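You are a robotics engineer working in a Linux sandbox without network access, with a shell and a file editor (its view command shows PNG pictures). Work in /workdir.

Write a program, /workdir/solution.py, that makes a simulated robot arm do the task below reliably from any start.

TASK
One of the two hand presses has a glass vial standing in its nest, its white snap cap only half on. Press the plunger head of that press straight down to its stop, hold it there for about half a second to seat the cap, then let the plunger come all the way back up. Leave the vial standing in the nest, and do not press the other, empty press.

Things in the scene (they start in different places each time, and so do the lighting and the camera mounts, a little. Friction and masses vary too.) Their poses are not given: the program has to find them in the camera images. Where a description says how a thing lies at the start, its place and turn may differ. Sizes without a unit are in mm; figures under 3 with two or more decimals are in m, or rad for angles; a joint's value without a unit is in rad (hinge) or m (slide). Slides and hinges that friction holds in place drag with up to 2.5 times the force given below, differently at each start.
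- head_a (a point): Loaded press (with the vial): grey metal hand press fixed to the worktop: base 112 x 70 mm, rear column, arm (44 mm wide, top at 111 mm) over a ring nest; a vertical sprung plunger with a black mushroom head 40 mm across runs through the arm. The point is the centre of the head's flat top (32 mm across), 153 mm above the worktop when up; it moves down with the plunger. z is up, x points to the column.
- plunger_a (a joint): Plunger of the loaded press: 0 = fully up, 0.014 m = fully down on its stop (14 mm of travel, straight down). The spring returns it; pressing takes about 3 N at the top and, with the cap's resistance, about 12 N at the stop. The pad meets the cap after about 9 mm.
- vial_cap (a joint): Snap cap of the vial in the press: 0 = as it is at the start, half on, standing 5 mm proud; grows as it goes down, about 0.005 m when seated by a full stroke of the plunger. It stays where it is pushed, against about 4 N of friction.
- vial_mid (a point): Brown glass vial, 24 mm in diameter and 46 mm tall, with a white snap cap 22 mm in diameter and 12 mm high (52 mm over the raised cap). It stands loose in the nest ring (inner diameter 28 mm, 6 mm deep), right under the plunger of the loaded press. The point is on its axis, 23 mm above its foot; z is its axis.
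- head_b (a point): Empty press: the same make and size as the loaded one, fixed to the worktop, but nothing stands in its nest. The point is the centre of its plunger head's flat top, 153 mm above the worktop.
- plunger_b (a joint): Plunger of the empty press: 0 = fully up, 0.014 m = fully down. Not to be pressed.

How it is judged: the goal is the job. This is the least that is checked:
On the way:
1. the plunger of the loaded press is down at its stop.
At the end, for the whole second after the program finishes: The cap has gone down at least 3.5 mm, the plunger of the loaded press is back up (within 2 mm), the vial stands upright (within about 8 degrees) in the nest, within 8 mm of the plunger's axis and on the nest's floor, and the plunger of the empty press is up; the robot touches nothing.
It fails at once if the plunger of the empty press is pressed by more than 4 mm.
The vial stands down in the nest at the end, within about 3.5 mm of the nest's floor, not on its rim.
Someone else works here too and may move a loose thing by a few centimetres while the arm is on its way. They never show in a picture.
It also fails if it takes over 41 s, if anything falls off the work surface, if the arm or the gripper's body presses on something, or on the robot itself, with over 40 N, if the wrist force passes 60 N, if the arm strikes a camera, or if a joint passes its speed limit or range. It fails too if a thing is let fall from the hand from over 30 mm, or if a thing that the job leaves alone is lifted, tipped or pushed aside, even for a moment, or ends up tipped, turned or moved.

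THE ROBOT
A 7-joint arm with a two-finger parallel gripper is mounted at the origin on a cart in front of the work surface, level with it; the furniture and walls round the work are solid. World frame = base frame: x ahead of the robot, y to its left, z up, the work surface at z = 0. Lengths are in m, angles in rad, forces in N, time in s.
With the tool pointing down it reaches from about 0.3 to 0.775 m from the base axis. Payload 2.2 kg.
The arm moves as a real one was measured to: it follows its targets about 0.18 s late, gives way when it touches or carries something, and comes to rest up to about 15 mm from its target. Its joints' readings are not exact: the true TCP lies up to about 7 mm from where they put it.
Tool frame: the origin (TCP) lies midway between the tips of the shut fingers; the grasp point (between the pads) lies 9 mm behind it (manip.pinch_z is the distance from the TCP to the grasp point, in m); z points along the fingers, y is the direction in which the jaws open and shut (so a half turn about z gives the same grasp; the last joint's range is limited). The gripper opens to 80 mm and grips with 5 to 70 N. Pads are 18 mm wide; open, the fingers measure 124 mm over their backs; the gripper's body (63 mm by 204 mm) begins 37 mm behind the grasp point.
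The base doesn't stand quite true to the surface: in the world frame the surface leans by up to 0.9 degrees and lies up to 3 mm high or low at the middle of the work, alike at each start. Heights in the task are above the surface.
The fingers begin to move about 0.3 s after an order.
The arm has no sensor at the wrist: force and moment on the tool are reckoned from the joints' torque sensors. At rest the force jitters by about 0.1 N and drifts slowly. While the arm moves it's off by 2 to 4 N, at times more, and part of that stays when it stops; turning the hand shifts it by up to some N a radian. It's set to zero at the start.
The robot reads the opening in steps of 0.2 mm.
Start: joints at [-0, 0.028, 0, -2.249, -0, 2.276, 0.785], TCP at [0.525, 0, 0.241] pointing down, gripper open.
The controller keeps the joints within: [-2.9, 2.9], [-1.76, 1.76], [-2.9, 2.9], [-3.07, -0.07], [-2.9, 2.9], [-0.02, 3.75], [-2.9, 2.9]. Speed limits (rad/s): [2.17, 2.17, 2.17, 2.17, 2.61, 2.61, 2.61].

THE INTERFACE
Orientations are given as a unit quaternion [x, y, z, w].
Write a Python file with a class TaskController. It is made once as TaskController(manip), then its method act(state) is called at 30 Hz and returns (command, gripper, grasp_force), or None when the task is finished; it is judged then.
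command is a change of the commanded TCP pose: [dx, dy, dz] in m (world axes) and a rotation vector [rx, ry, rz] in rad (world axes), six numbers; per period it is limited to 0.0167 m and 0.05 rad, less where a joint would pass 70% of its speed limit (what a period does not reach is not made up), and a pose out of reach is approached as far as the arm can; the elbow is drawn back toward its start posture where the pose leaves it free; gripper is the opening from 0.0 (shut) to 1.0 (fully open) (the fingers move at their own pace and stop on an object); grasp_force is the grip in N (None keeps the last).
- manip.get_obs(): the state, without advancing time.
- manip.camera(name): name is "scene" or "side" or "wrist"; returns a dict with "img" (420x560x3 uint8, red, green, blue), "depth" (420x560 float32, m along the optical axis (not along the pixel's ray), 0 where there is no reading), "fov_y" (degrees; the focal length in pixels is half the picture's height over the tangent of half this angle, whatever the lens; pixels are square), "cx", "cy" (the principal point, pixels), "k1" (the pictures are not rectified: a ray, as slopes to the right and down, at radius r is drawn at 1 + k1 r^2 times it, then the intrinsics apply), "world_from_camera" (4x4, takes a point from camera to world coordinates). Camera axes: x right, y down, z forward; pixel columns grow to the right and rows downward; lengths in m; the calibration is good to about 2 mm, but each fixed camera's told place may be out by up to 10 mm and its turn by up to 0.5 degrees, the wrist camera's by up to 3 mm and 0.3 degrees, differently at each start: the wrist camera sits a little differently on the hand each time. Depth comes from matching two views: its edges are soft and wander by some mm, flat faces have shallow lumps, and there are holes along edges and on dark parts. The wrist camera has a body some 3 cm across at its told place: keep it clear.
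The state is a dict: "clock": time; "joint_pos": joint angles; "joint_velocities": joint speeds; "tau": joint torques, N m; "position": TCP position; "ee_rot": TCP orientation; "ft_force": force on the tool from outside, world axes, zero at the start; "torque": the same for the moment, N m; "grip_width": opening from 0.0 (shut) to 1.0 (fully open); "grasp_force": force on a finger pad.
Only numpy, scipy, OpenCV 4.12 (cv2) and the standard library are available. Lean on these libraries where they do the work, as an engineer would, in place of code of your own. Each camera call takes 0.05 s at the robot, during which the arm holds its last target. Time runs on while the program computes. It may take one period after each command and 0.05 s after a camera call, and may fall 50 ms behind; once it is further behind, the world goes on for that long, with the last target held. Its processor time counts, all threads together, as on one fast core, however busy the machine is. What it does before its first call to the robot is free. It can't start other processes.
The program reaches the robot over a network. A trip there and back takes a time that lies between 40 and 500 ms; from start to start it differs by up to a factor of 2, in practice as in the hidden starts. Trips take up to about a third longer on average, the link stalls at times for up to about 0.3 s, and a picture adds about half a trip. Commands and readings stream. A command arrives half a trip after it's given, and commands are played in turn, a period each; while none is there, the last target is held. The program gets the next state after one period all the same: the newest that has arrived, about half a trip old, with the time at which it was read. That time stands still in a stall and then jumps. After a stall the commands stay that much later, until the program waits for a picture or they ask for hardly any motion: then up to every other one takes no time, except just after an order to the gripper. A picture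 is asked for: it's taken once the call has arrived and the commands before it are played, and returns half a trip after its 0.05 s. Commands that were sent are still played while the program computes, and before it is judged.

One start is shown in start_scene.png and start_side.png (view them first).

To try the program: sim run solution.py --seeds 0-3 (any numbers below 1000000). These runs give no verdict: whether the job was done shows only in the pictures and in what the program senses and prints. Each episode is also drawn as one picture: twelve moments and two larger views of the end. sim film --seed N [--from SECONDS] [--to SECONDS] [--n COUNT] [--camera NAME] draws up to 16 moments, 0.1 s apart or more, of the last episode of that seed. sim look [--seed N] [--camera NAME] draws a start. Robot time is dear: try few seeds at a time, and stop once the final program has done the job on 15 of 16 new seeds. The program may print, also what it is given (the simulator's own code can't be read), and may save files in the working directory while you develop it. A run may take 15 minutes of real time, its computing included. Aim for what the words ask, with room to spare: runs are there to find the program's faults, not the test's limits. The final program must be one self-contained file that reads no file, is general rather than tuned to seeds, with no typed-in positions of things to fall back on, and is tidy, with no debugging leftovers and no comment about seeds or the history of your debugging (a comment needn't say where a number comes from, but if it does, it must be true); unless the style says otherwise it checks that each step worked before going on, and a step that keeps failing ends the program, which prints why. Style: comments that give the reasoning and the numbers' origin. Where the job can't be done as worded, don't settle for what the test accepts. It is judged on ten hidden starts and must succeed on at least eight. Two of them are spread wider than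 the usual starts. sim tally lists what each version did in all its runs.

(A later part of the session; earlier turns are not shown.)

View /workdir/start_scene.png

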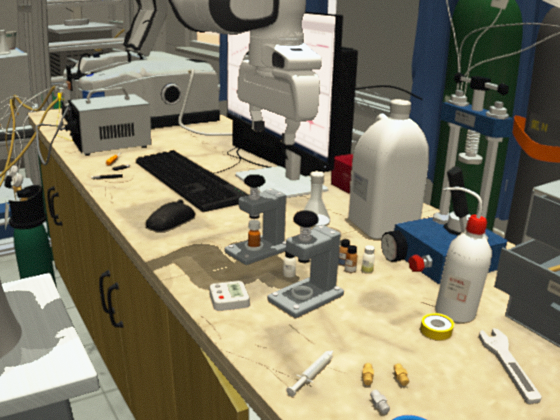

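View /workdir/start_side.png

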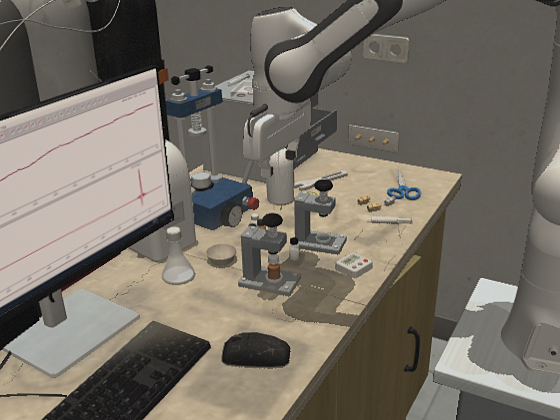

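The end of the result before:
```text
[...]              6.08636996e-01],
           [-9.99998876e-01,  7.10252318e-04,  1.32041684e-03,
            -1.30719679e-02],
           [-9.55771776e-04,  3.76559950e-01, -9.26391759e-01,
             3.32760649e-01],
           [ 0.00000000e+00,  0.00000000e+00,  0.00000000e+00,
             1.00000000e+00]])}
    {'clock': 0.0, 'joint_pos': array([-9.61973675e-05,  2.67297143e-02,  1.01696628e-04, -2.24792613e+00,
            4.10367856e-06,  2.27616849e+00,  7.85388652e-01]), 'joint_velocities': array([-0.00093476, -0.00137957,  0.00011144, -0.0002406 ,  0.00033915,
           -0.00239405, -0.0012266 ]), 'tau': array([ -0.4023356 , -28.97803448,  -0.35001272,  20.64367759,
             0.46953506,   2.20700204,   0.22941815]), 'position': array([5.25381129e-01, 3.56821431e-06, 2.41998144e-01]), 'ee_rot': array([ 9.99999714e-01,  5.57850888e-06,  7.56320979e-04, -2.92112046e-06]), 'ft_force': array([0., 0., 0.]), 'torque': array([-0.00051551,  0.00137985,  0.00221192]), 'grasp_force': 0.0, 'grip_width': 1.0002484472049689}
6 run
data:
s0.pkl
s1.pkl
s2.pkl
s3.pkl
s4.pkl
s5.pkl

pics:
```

```bash
cd /workdir; cat > v.py <<'E'
import pickle,cv2,numpy as np
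rows=[]
for i in range(6):
    d=pickle.load(open(f'data/s{i}.pkl','rb'))
    r=[d[c]['img'][:,:,::-1] for c in('scene','side','wrist')]
    r.append(cv2.applyColorMap(np.clip(d['wrist']['depth']*600,0,255).astype('uint8'),cv2.COLORMAP_TURBO))
    rows.append(np.hstack(r))
cv2.imwrite('a.png',np.vstack(rows[:3]));cv2.imwrite('b.png',np.vstack(rows[3:]))
E
python v.py
```

View /workdir/a.png

View /workdir/b.png

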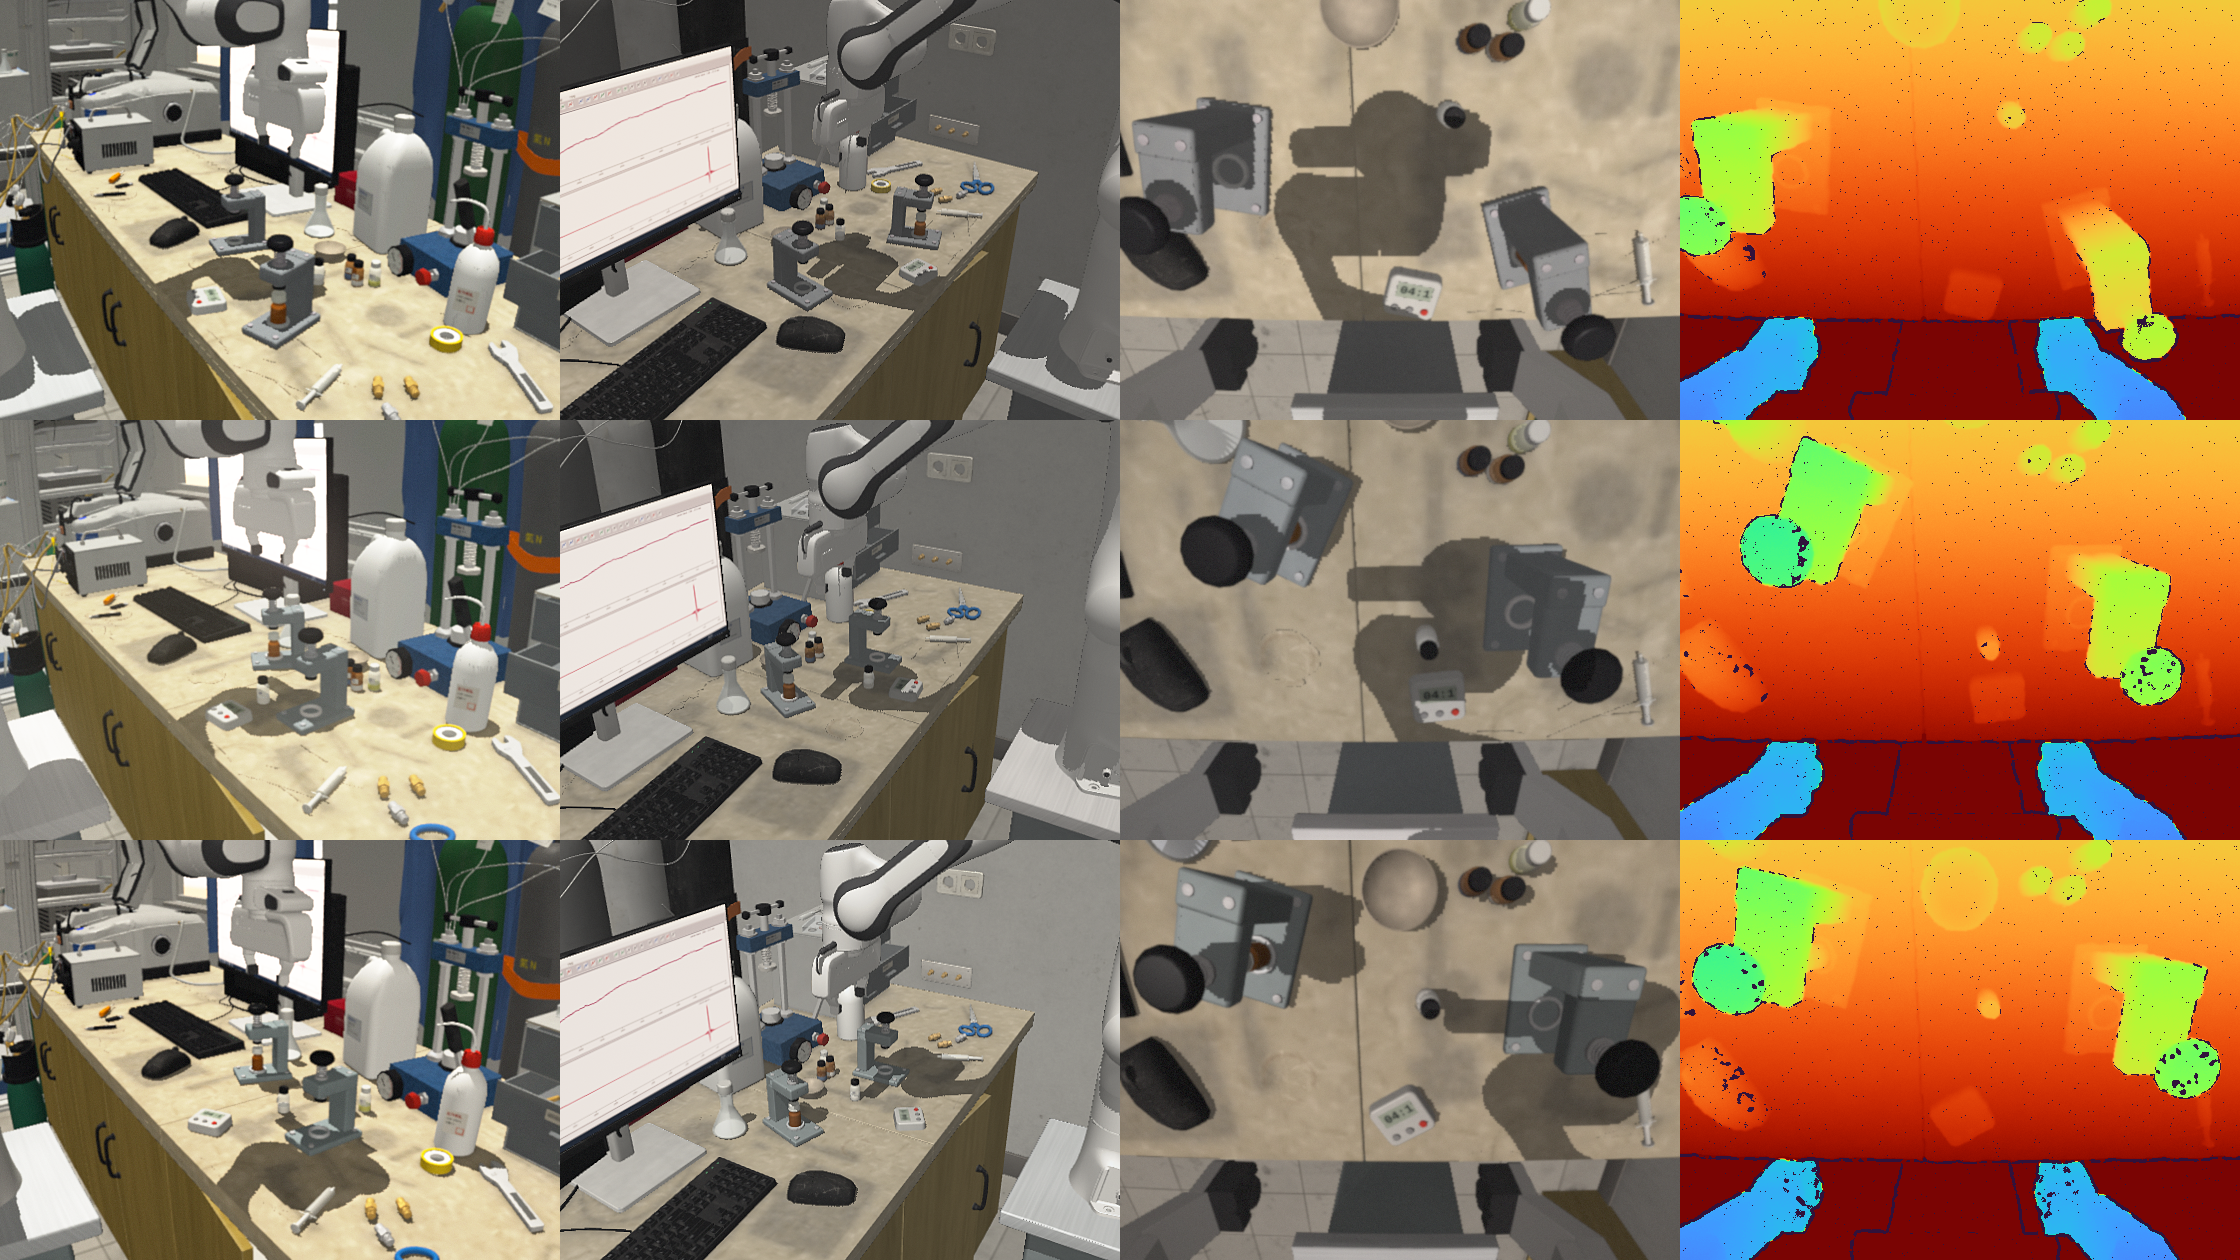

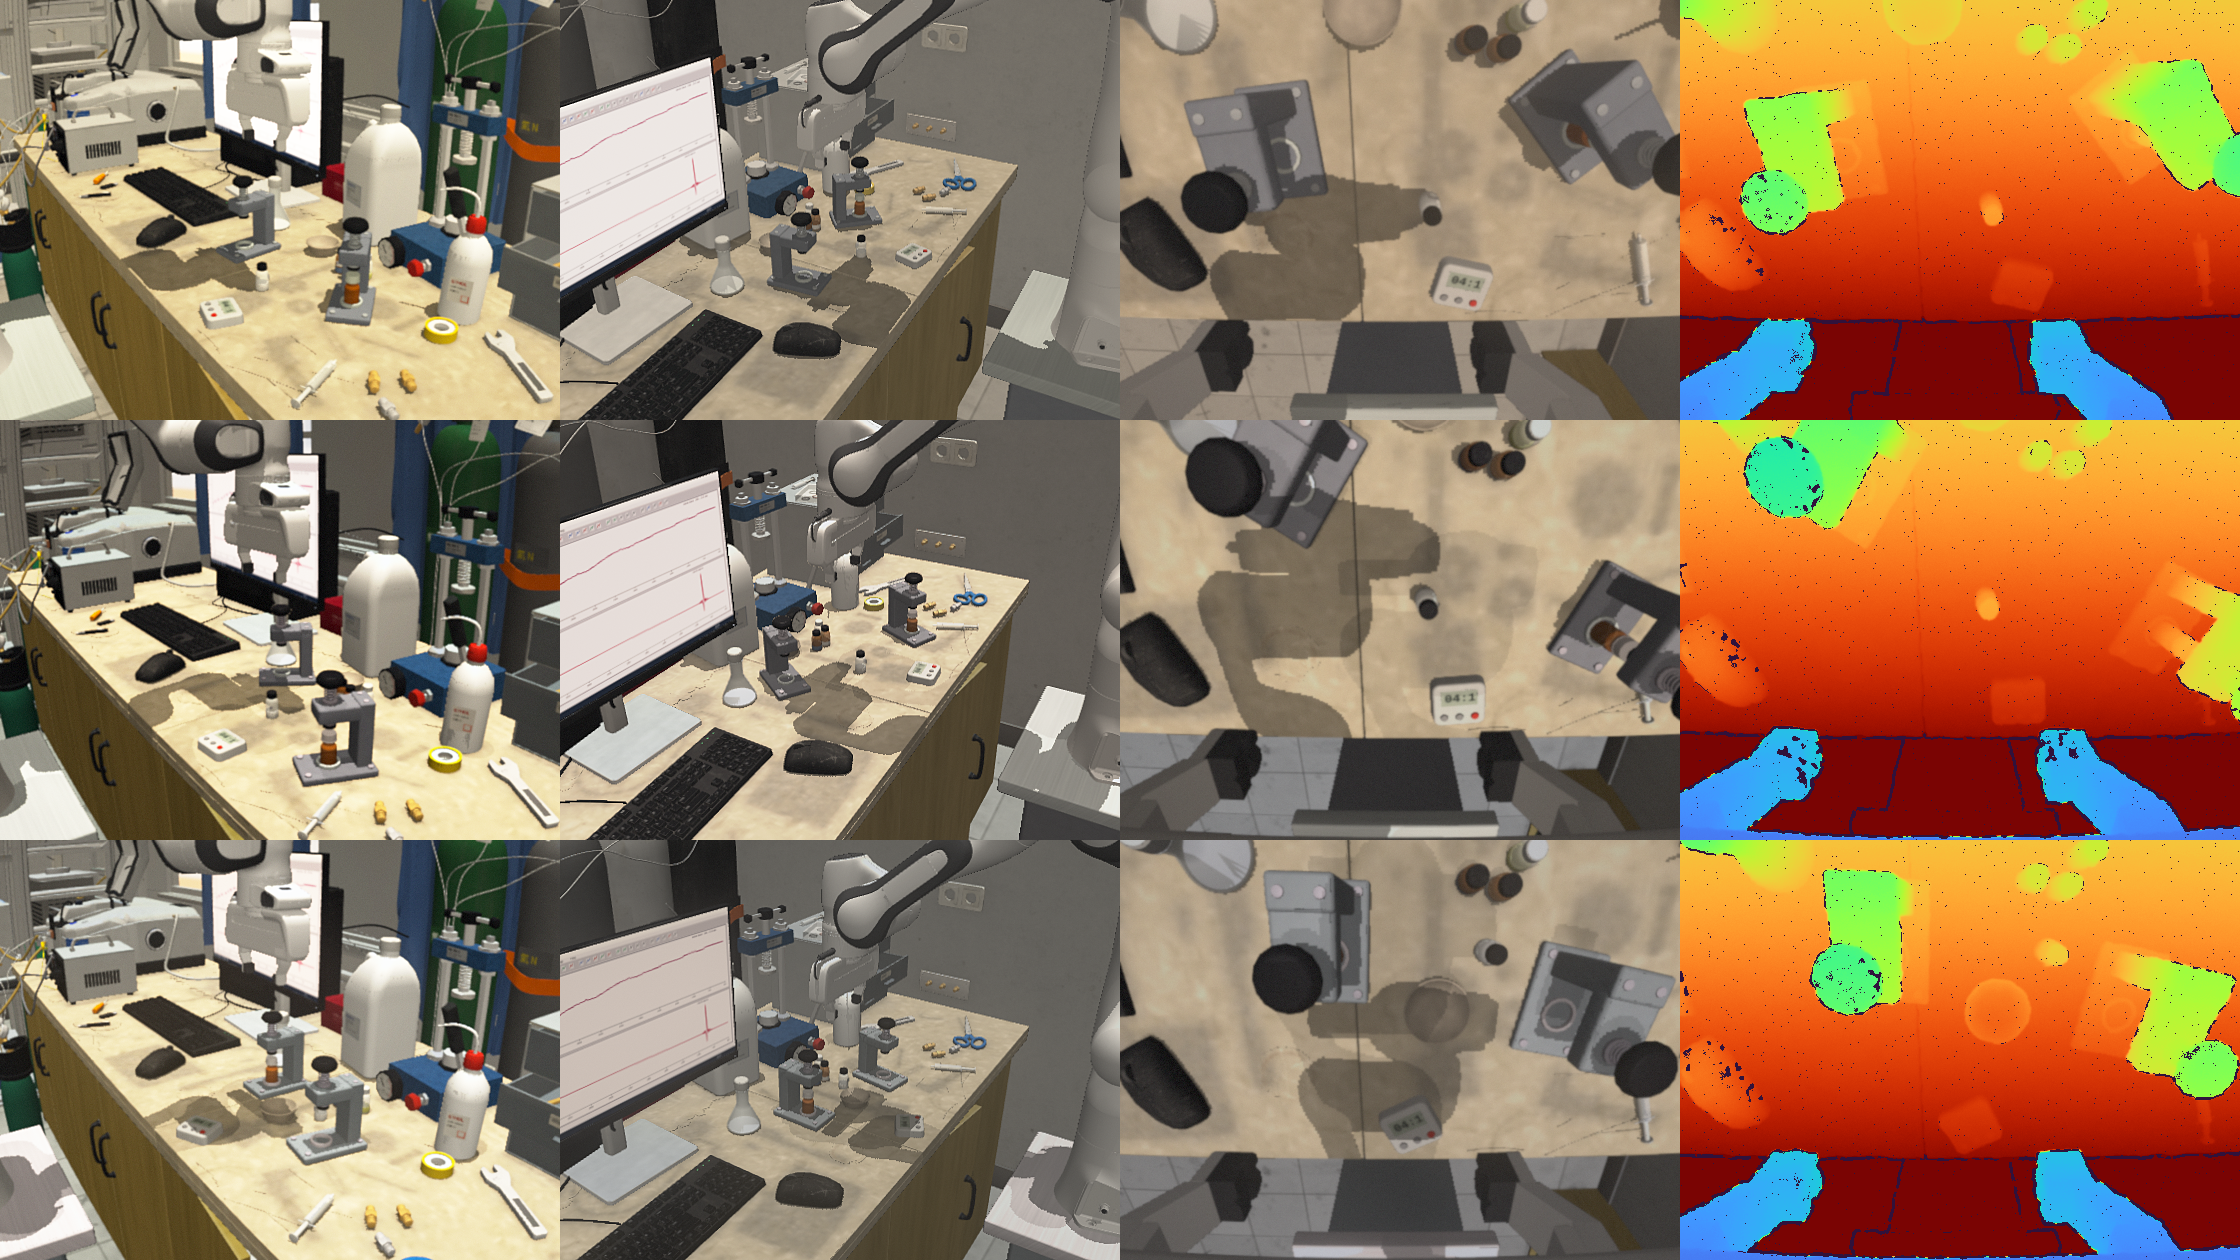

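```bash
cd /workdir; cat > pc.py <<'E'
import pickle,cv2,numpy as np
def cloud(c):
    h,w=c['depth'].shape; f=h/2/np.tan(np.radians(c['fov_y'])/2)
    K=np.array([[f,0,c['cx']],[0,f,c['cy']],[0,0,1]])
    u,v=np.meshgrid(np.arange(w),np.arange(h))
    xd=(u-c['cx'])/f; yd=(v-c['cy'])/f; x,y=xd,yd
    for _ in range(8):
        s=1+c['k1']*(x*x+y*y); x,y=xd/s,yd/s
    P=np.stack([x,y,np.ones_like(x)],-1)*c['depth'][...,None]
    T=c['world_from_camera']
    return P@T[:3,:3].T+T[:3,3], c['depth']>0
if __name__=='__main__':
  rows=[]
  for i in range(4):
    d=pickle.load(open(f'data/s{i}.pkl','rb')); r=[]
    for n in('scene','side','wrist'):
        P,ok=cloud(d[n]); im=np.full((500,700,3),(255,200,200),np.uint8)
        m=ok&(P[...,2]>0.015)&(P[...,2]<0.19); p=P[m]; col=d[n]['img'][m][:,::-1].copy()
        hi=(p[:,2]>0.135)&(p[:,2]<0.165)&(col.max(1)<70); col[hi]=(0,0,255)
        o=np.argsort(p[:,2])
        for q,c in zip(p[o],col[o]):
            cv2.circle(im,(int(350-q[1]*1000),int(800-q[0]*1000)),1,tuple(map(int,c)),-1)
        r.append(im)
    rows.append(np.hstack(r))
  cv2.imwrite('a.png',np.vstack(rows))
  d=pickle.load(open(f'data/s1.pkl','rb'))
  r=[np.hstack([cv2.resize(d[c]['img'][150:330,170:390,::-1],None,fx=4,fy=4,interpolation=0),cv2.resize(cv2.applyColorMap((d[c]['depth'][150:330,170:390]*700%256).astype('uint8'),cv2.COLORMAP_TURBO),None,fx=4,fy=4,interpolation=0)]) for c in('scene','side')]
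  cv2.imwrite('b.png',np.vstack(r))
E
python pc.py
```

View /workdir/a.png

View /workdir/b.png

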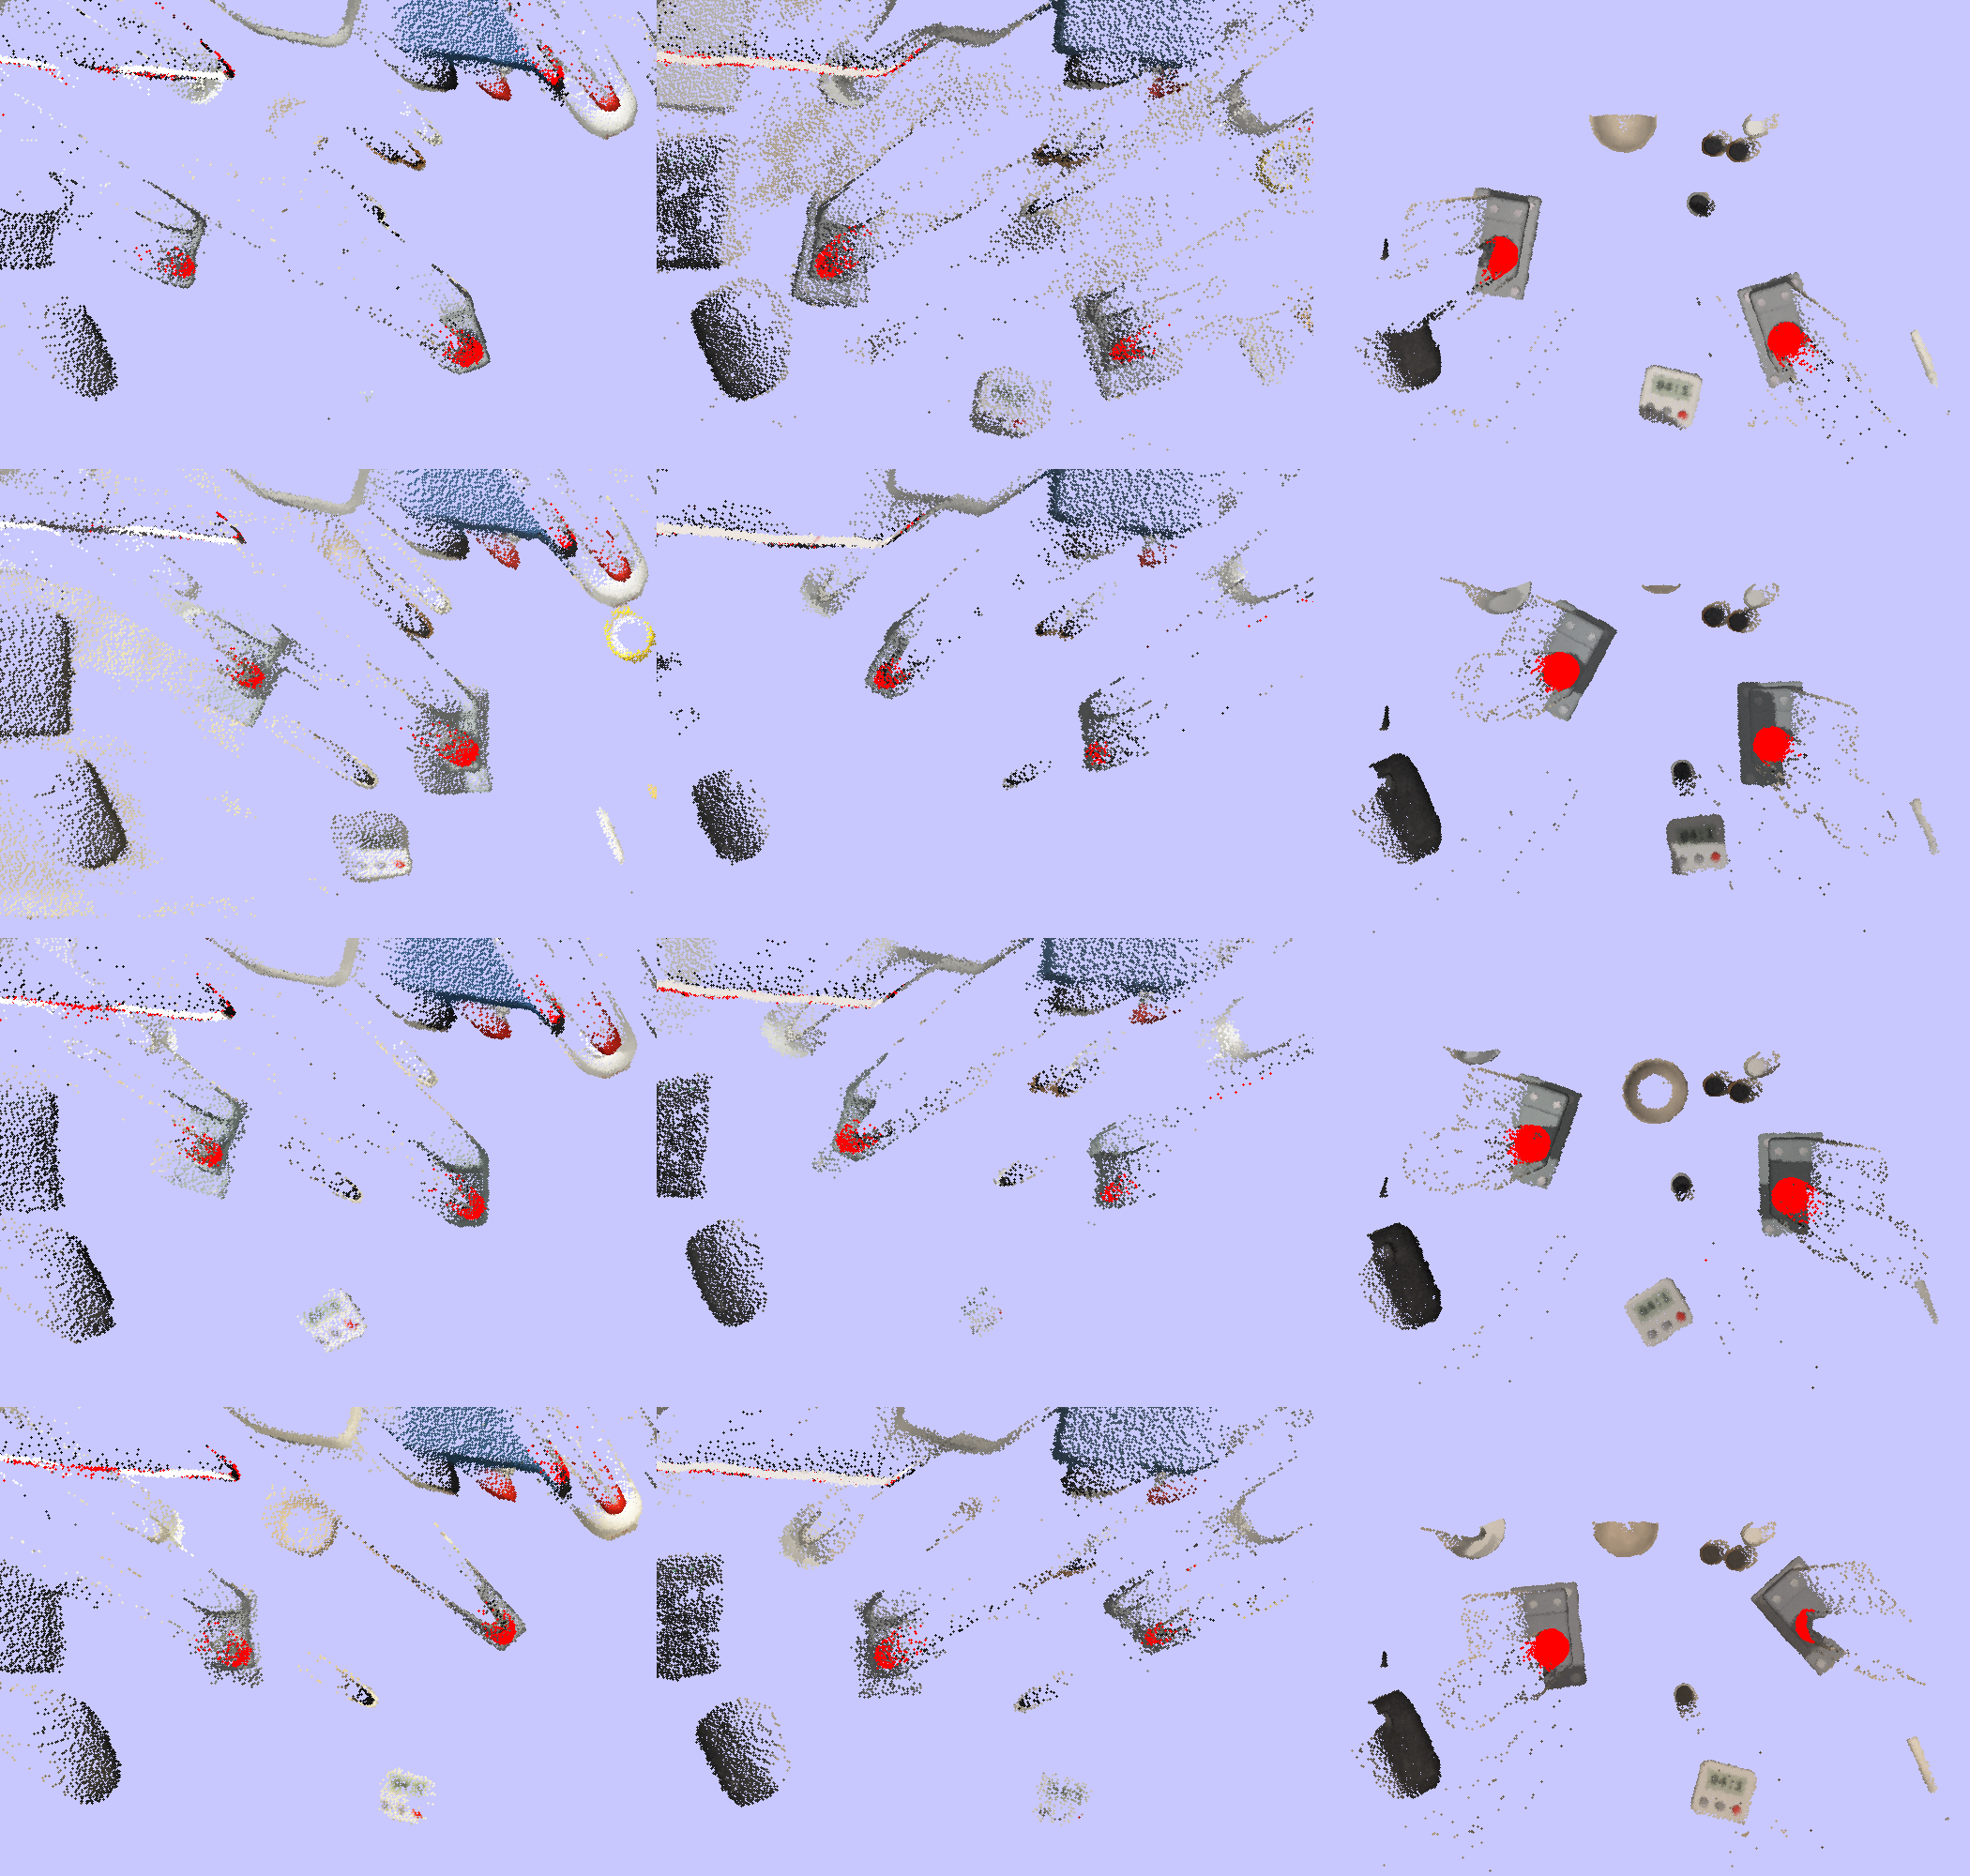

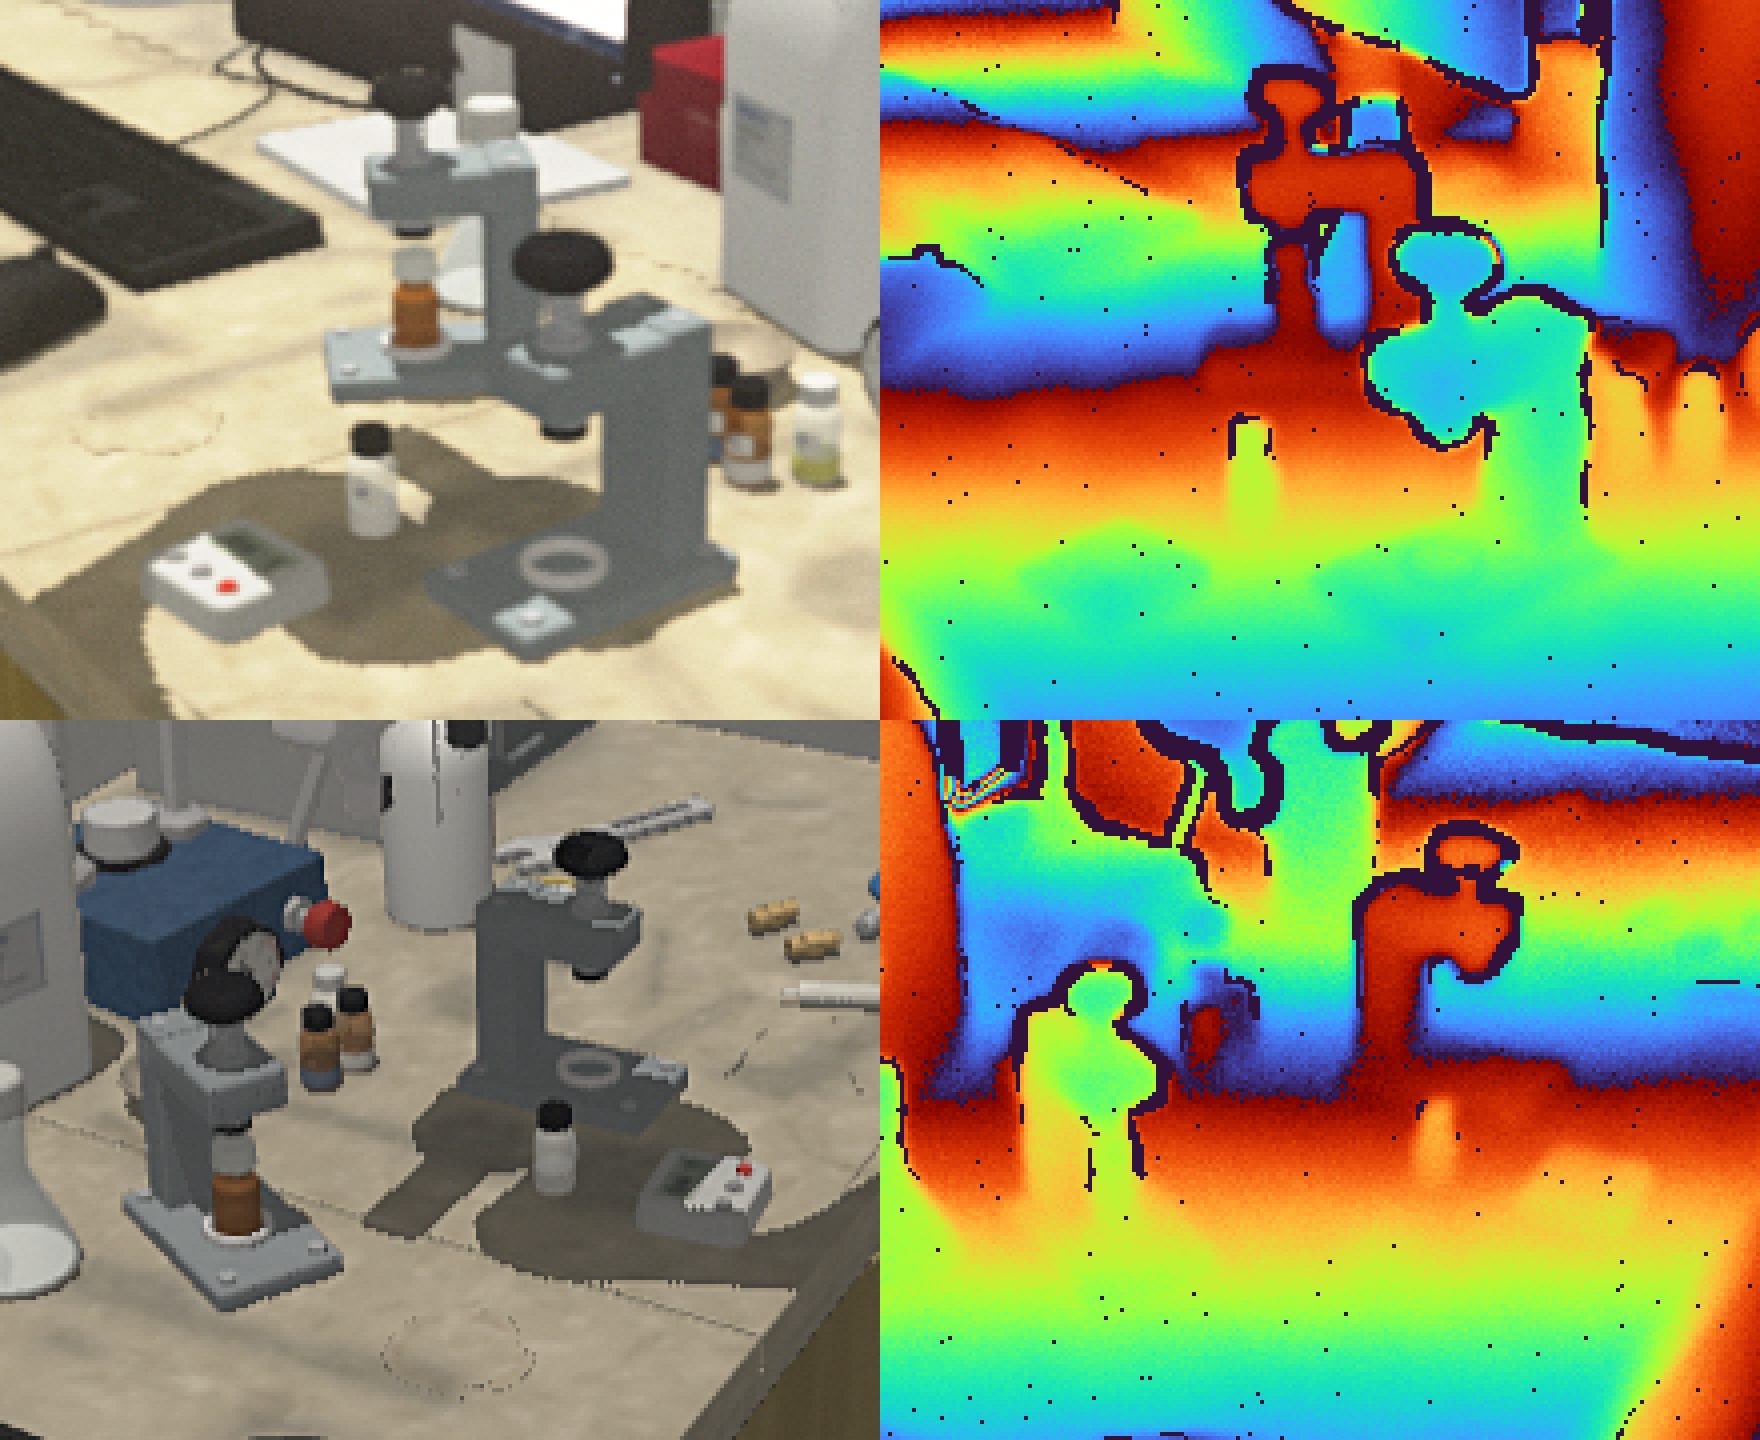

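```bash
cd /workdir; cat > exp.py <<'E'
import numpy as np, pickle, os, cv2
from scipy.spatial.transform import Rotation as R
from scipy import ndimage as ni
def cloud(c):
    h,w=c['depth'].shape; f=h/2/np.tan(np.radians(c['fov_y'])/2)
    u,v=np.meshgrid(np.arange(w),np.arange(h))
    xd=(u-c['cx'])/f; yd=(v-c['cy'])/f; x,y=xd,yd
    for _ in range(3):
        s=1+c['k1']*(x*x+y*y); x,y=xd/s,yd/s
    P=np.stack([x,y,np.ones_like(x)],-1)*c['depth'][...,None]
    T=c['world_from_camera']
    return P@T[:3,:3].T+T[:3,3], c['depth']>0
def heads(c):
    P,ok=cloud(c); m=ok&(abs(P[...,2]-.153)<.012)&(c['img'].max(2)<70)
    l,n=ni.label(m); out=[]
    for i in range(1,n+1):
        p=P[l==i]
        if len(p)>300 and np.ptp(p[:,:2],axis=0).max()<.07 and np.ptp(p[:,:2],axis=0).min()>.03: out.append(np.median(p,0))
    return out
class TaskController:
    def __init__(s,m): s.m=m; s.g=s.run(); s.grip=1.; s.log=[]; s.pics={}; s.cmd=None; s.tag=''
    def act(s,st):
        s.st=st
        if s.cmd is None: s.cmd=st['position'].copy()
        c=next(s.g,None)
        if c is None:
            pickle.dump((s.log,s.pics),open(f'data/e{len(os.listdir("data"))}.pkl','wb')); return None
        s.cmd+=c[:3]; s.log.append((s.tag,st,s.cmd.copy()))
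        return c,s.grip,40.
    def wait(s,n):
        for _ in range(n): yield np.zeros(6)
    def glide(s,d,T):
        n=int(T*30); k=np.diff((1-np.cos(np.linspace(0,np.pi,n+1)))/2)
        for a in k: yield a*np.array(d)
    def go(s,p,yaw,T,it=1):
        for i in range(it):
            r=(R.from_euler('z',yaw)*R.from_quat([1,0,0,0])*R.from_quat(s.st['ee_rot']).inv()).as_rotvec()
            yield from s.glide(np.r_[p-s.st['position'],r],T if i==0 else .3)
            yield from s.wait(22)
            print(s.tag,round(s.st['clock'],2),'err',np.round((s.st['position']-p)*1e3,1),'F',s.st['ft_force'].round(1),'q',s.st['joint_pos'].round(2), 'rot',np.round((R.from_euler('z',yaw)*R.from_quat([1,0,0,0])*R.from_quat(s.st['ee_rot']).inv()).as_rotvec(),3))
    def snap(s,k,names=('wrist',)):
        for n in names: s.pics[k+n]=s.m.camera(n)
        return s.pics[k+names[0]]
    def run(s):
        s.tag='survey'
        yield from s.go(np.array([.48,0,.40]),2.95,3.3)
        hs=heads(s.snap('survey',('wrist','scene','side'))); print(hs)
        def brown(h):
            t=0
            for n in('scene','side'):
                c=s.pics['survey'+n]; P,ok=cloud(c); hsv=cv2.cvtColor(c['img'],cv2.COLOR_RGB2HSV)
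                t+=(ok&(np.linalg.norm(P-[h[0],h[1],.035],axis=2)<.04)&(hsv[...,0]<20)&(hsv[...,1]>130)).sum()
            print(t); return t
        h=max(hs,key=brown); az=np.arctan2(h[1],h[0]); u=np.array([np.cos(az),np.sin(az),0]); yaw=np.pi+az
        s.tag='inspect'
        yield from s.go(h-.09*u+[0,0,.045],yaw,1.7)
        s.snap('insp'); s.grip=0.; s.tag='hover'
        yield from s.go(h+[0,0,.065],yaw,1.,2)
        hs=heads(s.snap('hover')); print(hs); h=min(hs,key=lambda x:np.linalg.norm(x-h))
        s.tag='near'
        yield from s.go(h+[0,0,.012],yaw,.8,3)
        s.snap('near'); f0=s.st['ft_force'].copy(); s.tag='press'
        for i in range(200):
            if s.st['ft_force'][2]-f0[2]>24: break
            yield np.array([0,0,-.012/30,0,0,0])
        s.tag='hold'; yield from s.wait(25); s.snap('down')
        s.tag='up'; yield from s.go(h+[0,0,.065],yaw,2.)
        print(heads(s.snap('hover2')),h); s.grip=1.
        yield from s.go(h-.09*u+[0,0,.045],yaw,1.2)
        s.snap('insp2',('wrist','scene','side'))
E
sim run exp.py --seeds 3-4; ls data pics
```

```text
seed 3: ran (26.7 s)
  peaks (forces smoothed over 0.04 s; joint_speed as a share of its limit): {'wrist_N': 28.01, 'joint_speed': 0.53}
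  printed:
    survey 3.99 err [ 2.7  3.5 -6.1] F [-3.5 -2.9 -3.5] q [ 0.09 -0.24 -0.08 -2.14 -0.01  1.91 -2.12] rot [-0.01   0.003  0.029]
    [array([ 0.43295697, -0.15275472,  0.15843346]), array([0.52551051, 0.14860652, 0.15792529])]
    404
    0
    inspect 6.98 err [ 2.9 -2.9  4.8] F [-3.4 -1.5 -0.1] q [-0.19 -0.35 -0.16 -2.75 -0.1   2.38 -2.29] rot [ 0.005 -0.024 -0.004]
    hover 8.91 err [-9.8  1.3  0.6] F [-3.6 -0.9 -3.6] q [-0.24 -0.17 -0.1  -2.54 -0.05  2.4  -2.33] rot [ 0.024  0.021 -0.007]
    hover 9.94 err [ 0.2 -0.3  0.1] F [-3.1 -2.5 -0.9] q [-0.26 -0.13 -0.08 -2.49 -0.02  2.37 -2.34] rot [0.003 0.004 0.   ]
    [array([ 0.42766836, -0.1501741 ,  0.15525285])]
    near 11.72 err [ 5.6 -1.8  2. ] F [-4.1 -2.8 -3.4] q [-0.29 -0.   -0.05 -2.51 -0.    2.48 -2.36] rot [-0.008 -0.022 -0.002]
    near 12.74 err [ 3.3 -1.1 -3.5] F [-2.9 -3.3 -1.8] q [-0.3  -0.   -0.04 -2.53  0.    2.52 -2.36] rot [-0.002 -0.004 -0.001]
    near 13.78 err [ 1.1 -0.3 -1.2] F [-2.3 -2.3 -3.1] q [-0.31 -0.02 -0.03 -2.54  0.    2.52 -2.36] rot [-0.001 -0.001 -0.   ]
    up 22.68 err [ -1.3   1.1 -37.6] F [-2.7 -3.  -2.6] q [-0.33 -0.06 -0.01 -2.54  0.01  2.47 -2.36] rot [-0.008 -0.003  0.001]
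    [array([ 0.42538004, -0.14821354,  0.15526608])] [ 0.42766836 -0.1501741   0.15525285]
    up 24.8 err [ 7.6 -1.5  3.7] F [-2.2 -2.6 -2. ] q [-0.33 -0.35 -0.01 -2.77  0.01  2.41 -2.36] rot [-0.013 -0.005 -0.   ]
seed 4: ran (27.47 s, 0.05 s of it while the program computed)
  peaks (forces smoothed over 0.04 s; joint_speed as a share of its limit): {'wrist_N': 27.58, 'joint_speed': 0.53}
  printed:
    survey 3.97 err [ 2.7  3.5 -6.1] F [11.1  5.8 -0.2] q [ 0.09 -0.24 -0.08 -2.14 -0.01  1.91 -2.12] rot [-0.01   0.003  0.03 ]
    [array([ 0.51995596, -0.17209383,  0.15606694]), array([0.57598884, 0.04664075, 0.1554501 ])]
    0
    178
    inspect 7.24 err [-0.9 -3.1  8.2] F [10.7  4.8  1.2] q [ 0.1  -0.02 -0.02 -2.4  -0.01  2.37 -2.35] rot [ 0.007 -0.011  0.002]
    hover 9.18 err [-6.2 -0.6 -2.2] F [7.6 3.9 0.5] q [ 0.1   0.18 -0.01 -2.12 -0.01  2.32 -2.35] rot [ 0.007  0.021 -0.004]
    hover 10.21 err [-0.3 -0.1  0.3] F [ 8.6  5.8 -0.3] q [ 0.1   0.2  -0.01 -2.08 -0.01  2.28 -2.35] rot [ 0.01   0.001 -0.004]
    [array([0.57363947, 0.05287143, 0.15514955])]
    near 11.95 err [ 5.5 -1.3  0.6] F [9.  6.7 0.1] q [ 0.1   0.3  -0.01 -2.08 -0.01  2.36 -2.35] rot [ 0.01  -0.02  -0.013]
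    near 12.98 err [ 5.5  0.7 -3.4] F [8.4 6.6 1.2] q [ 0.1   0.3  -0.   -2.09  0.    2.39 -2.35] rot [-0.001 -0.003 -0.005]
    near 14.03 err [ 0.3  0.3 -0.1] F [ 9.8  7.2 -0.1] q [ 0.1   0.28 -0.   -2.11  0.    2.4  -2.35] rot [-0.001 -0.    -0.005]
    up 23.4 err [ -2.   -0.1 -45.1] F [ 9.3  5.3 -0.5] q [ 0.09  0.26 -0.   -2.12  0.    2.39 -2.35] rot [-0.002  0.001 -0.005]
    [] [0.57363947 0.05287143 0.15514955]
    up 25.52 err [ 7.4 -0.2  2.7] F [ 8.5  5.5 -0.3] q [ 0.09  0.01 -0.   -2.38  0.    2.38 -2.35] rot [-0.001 -0.015 -0.005]
seed 3 drawn, picture: /workdir/pics/film_8_3.png
seed 4 drawn, picture: /workdir/pics/film_8_4.png
2 run
data:
e6.pkl
e7.pkl
s0.pkl
s1.pkl
s2.pkl
s3.pkl
s4.pkl
s5.pkl

pics:
film_8_3.png
film_8_4.png
```

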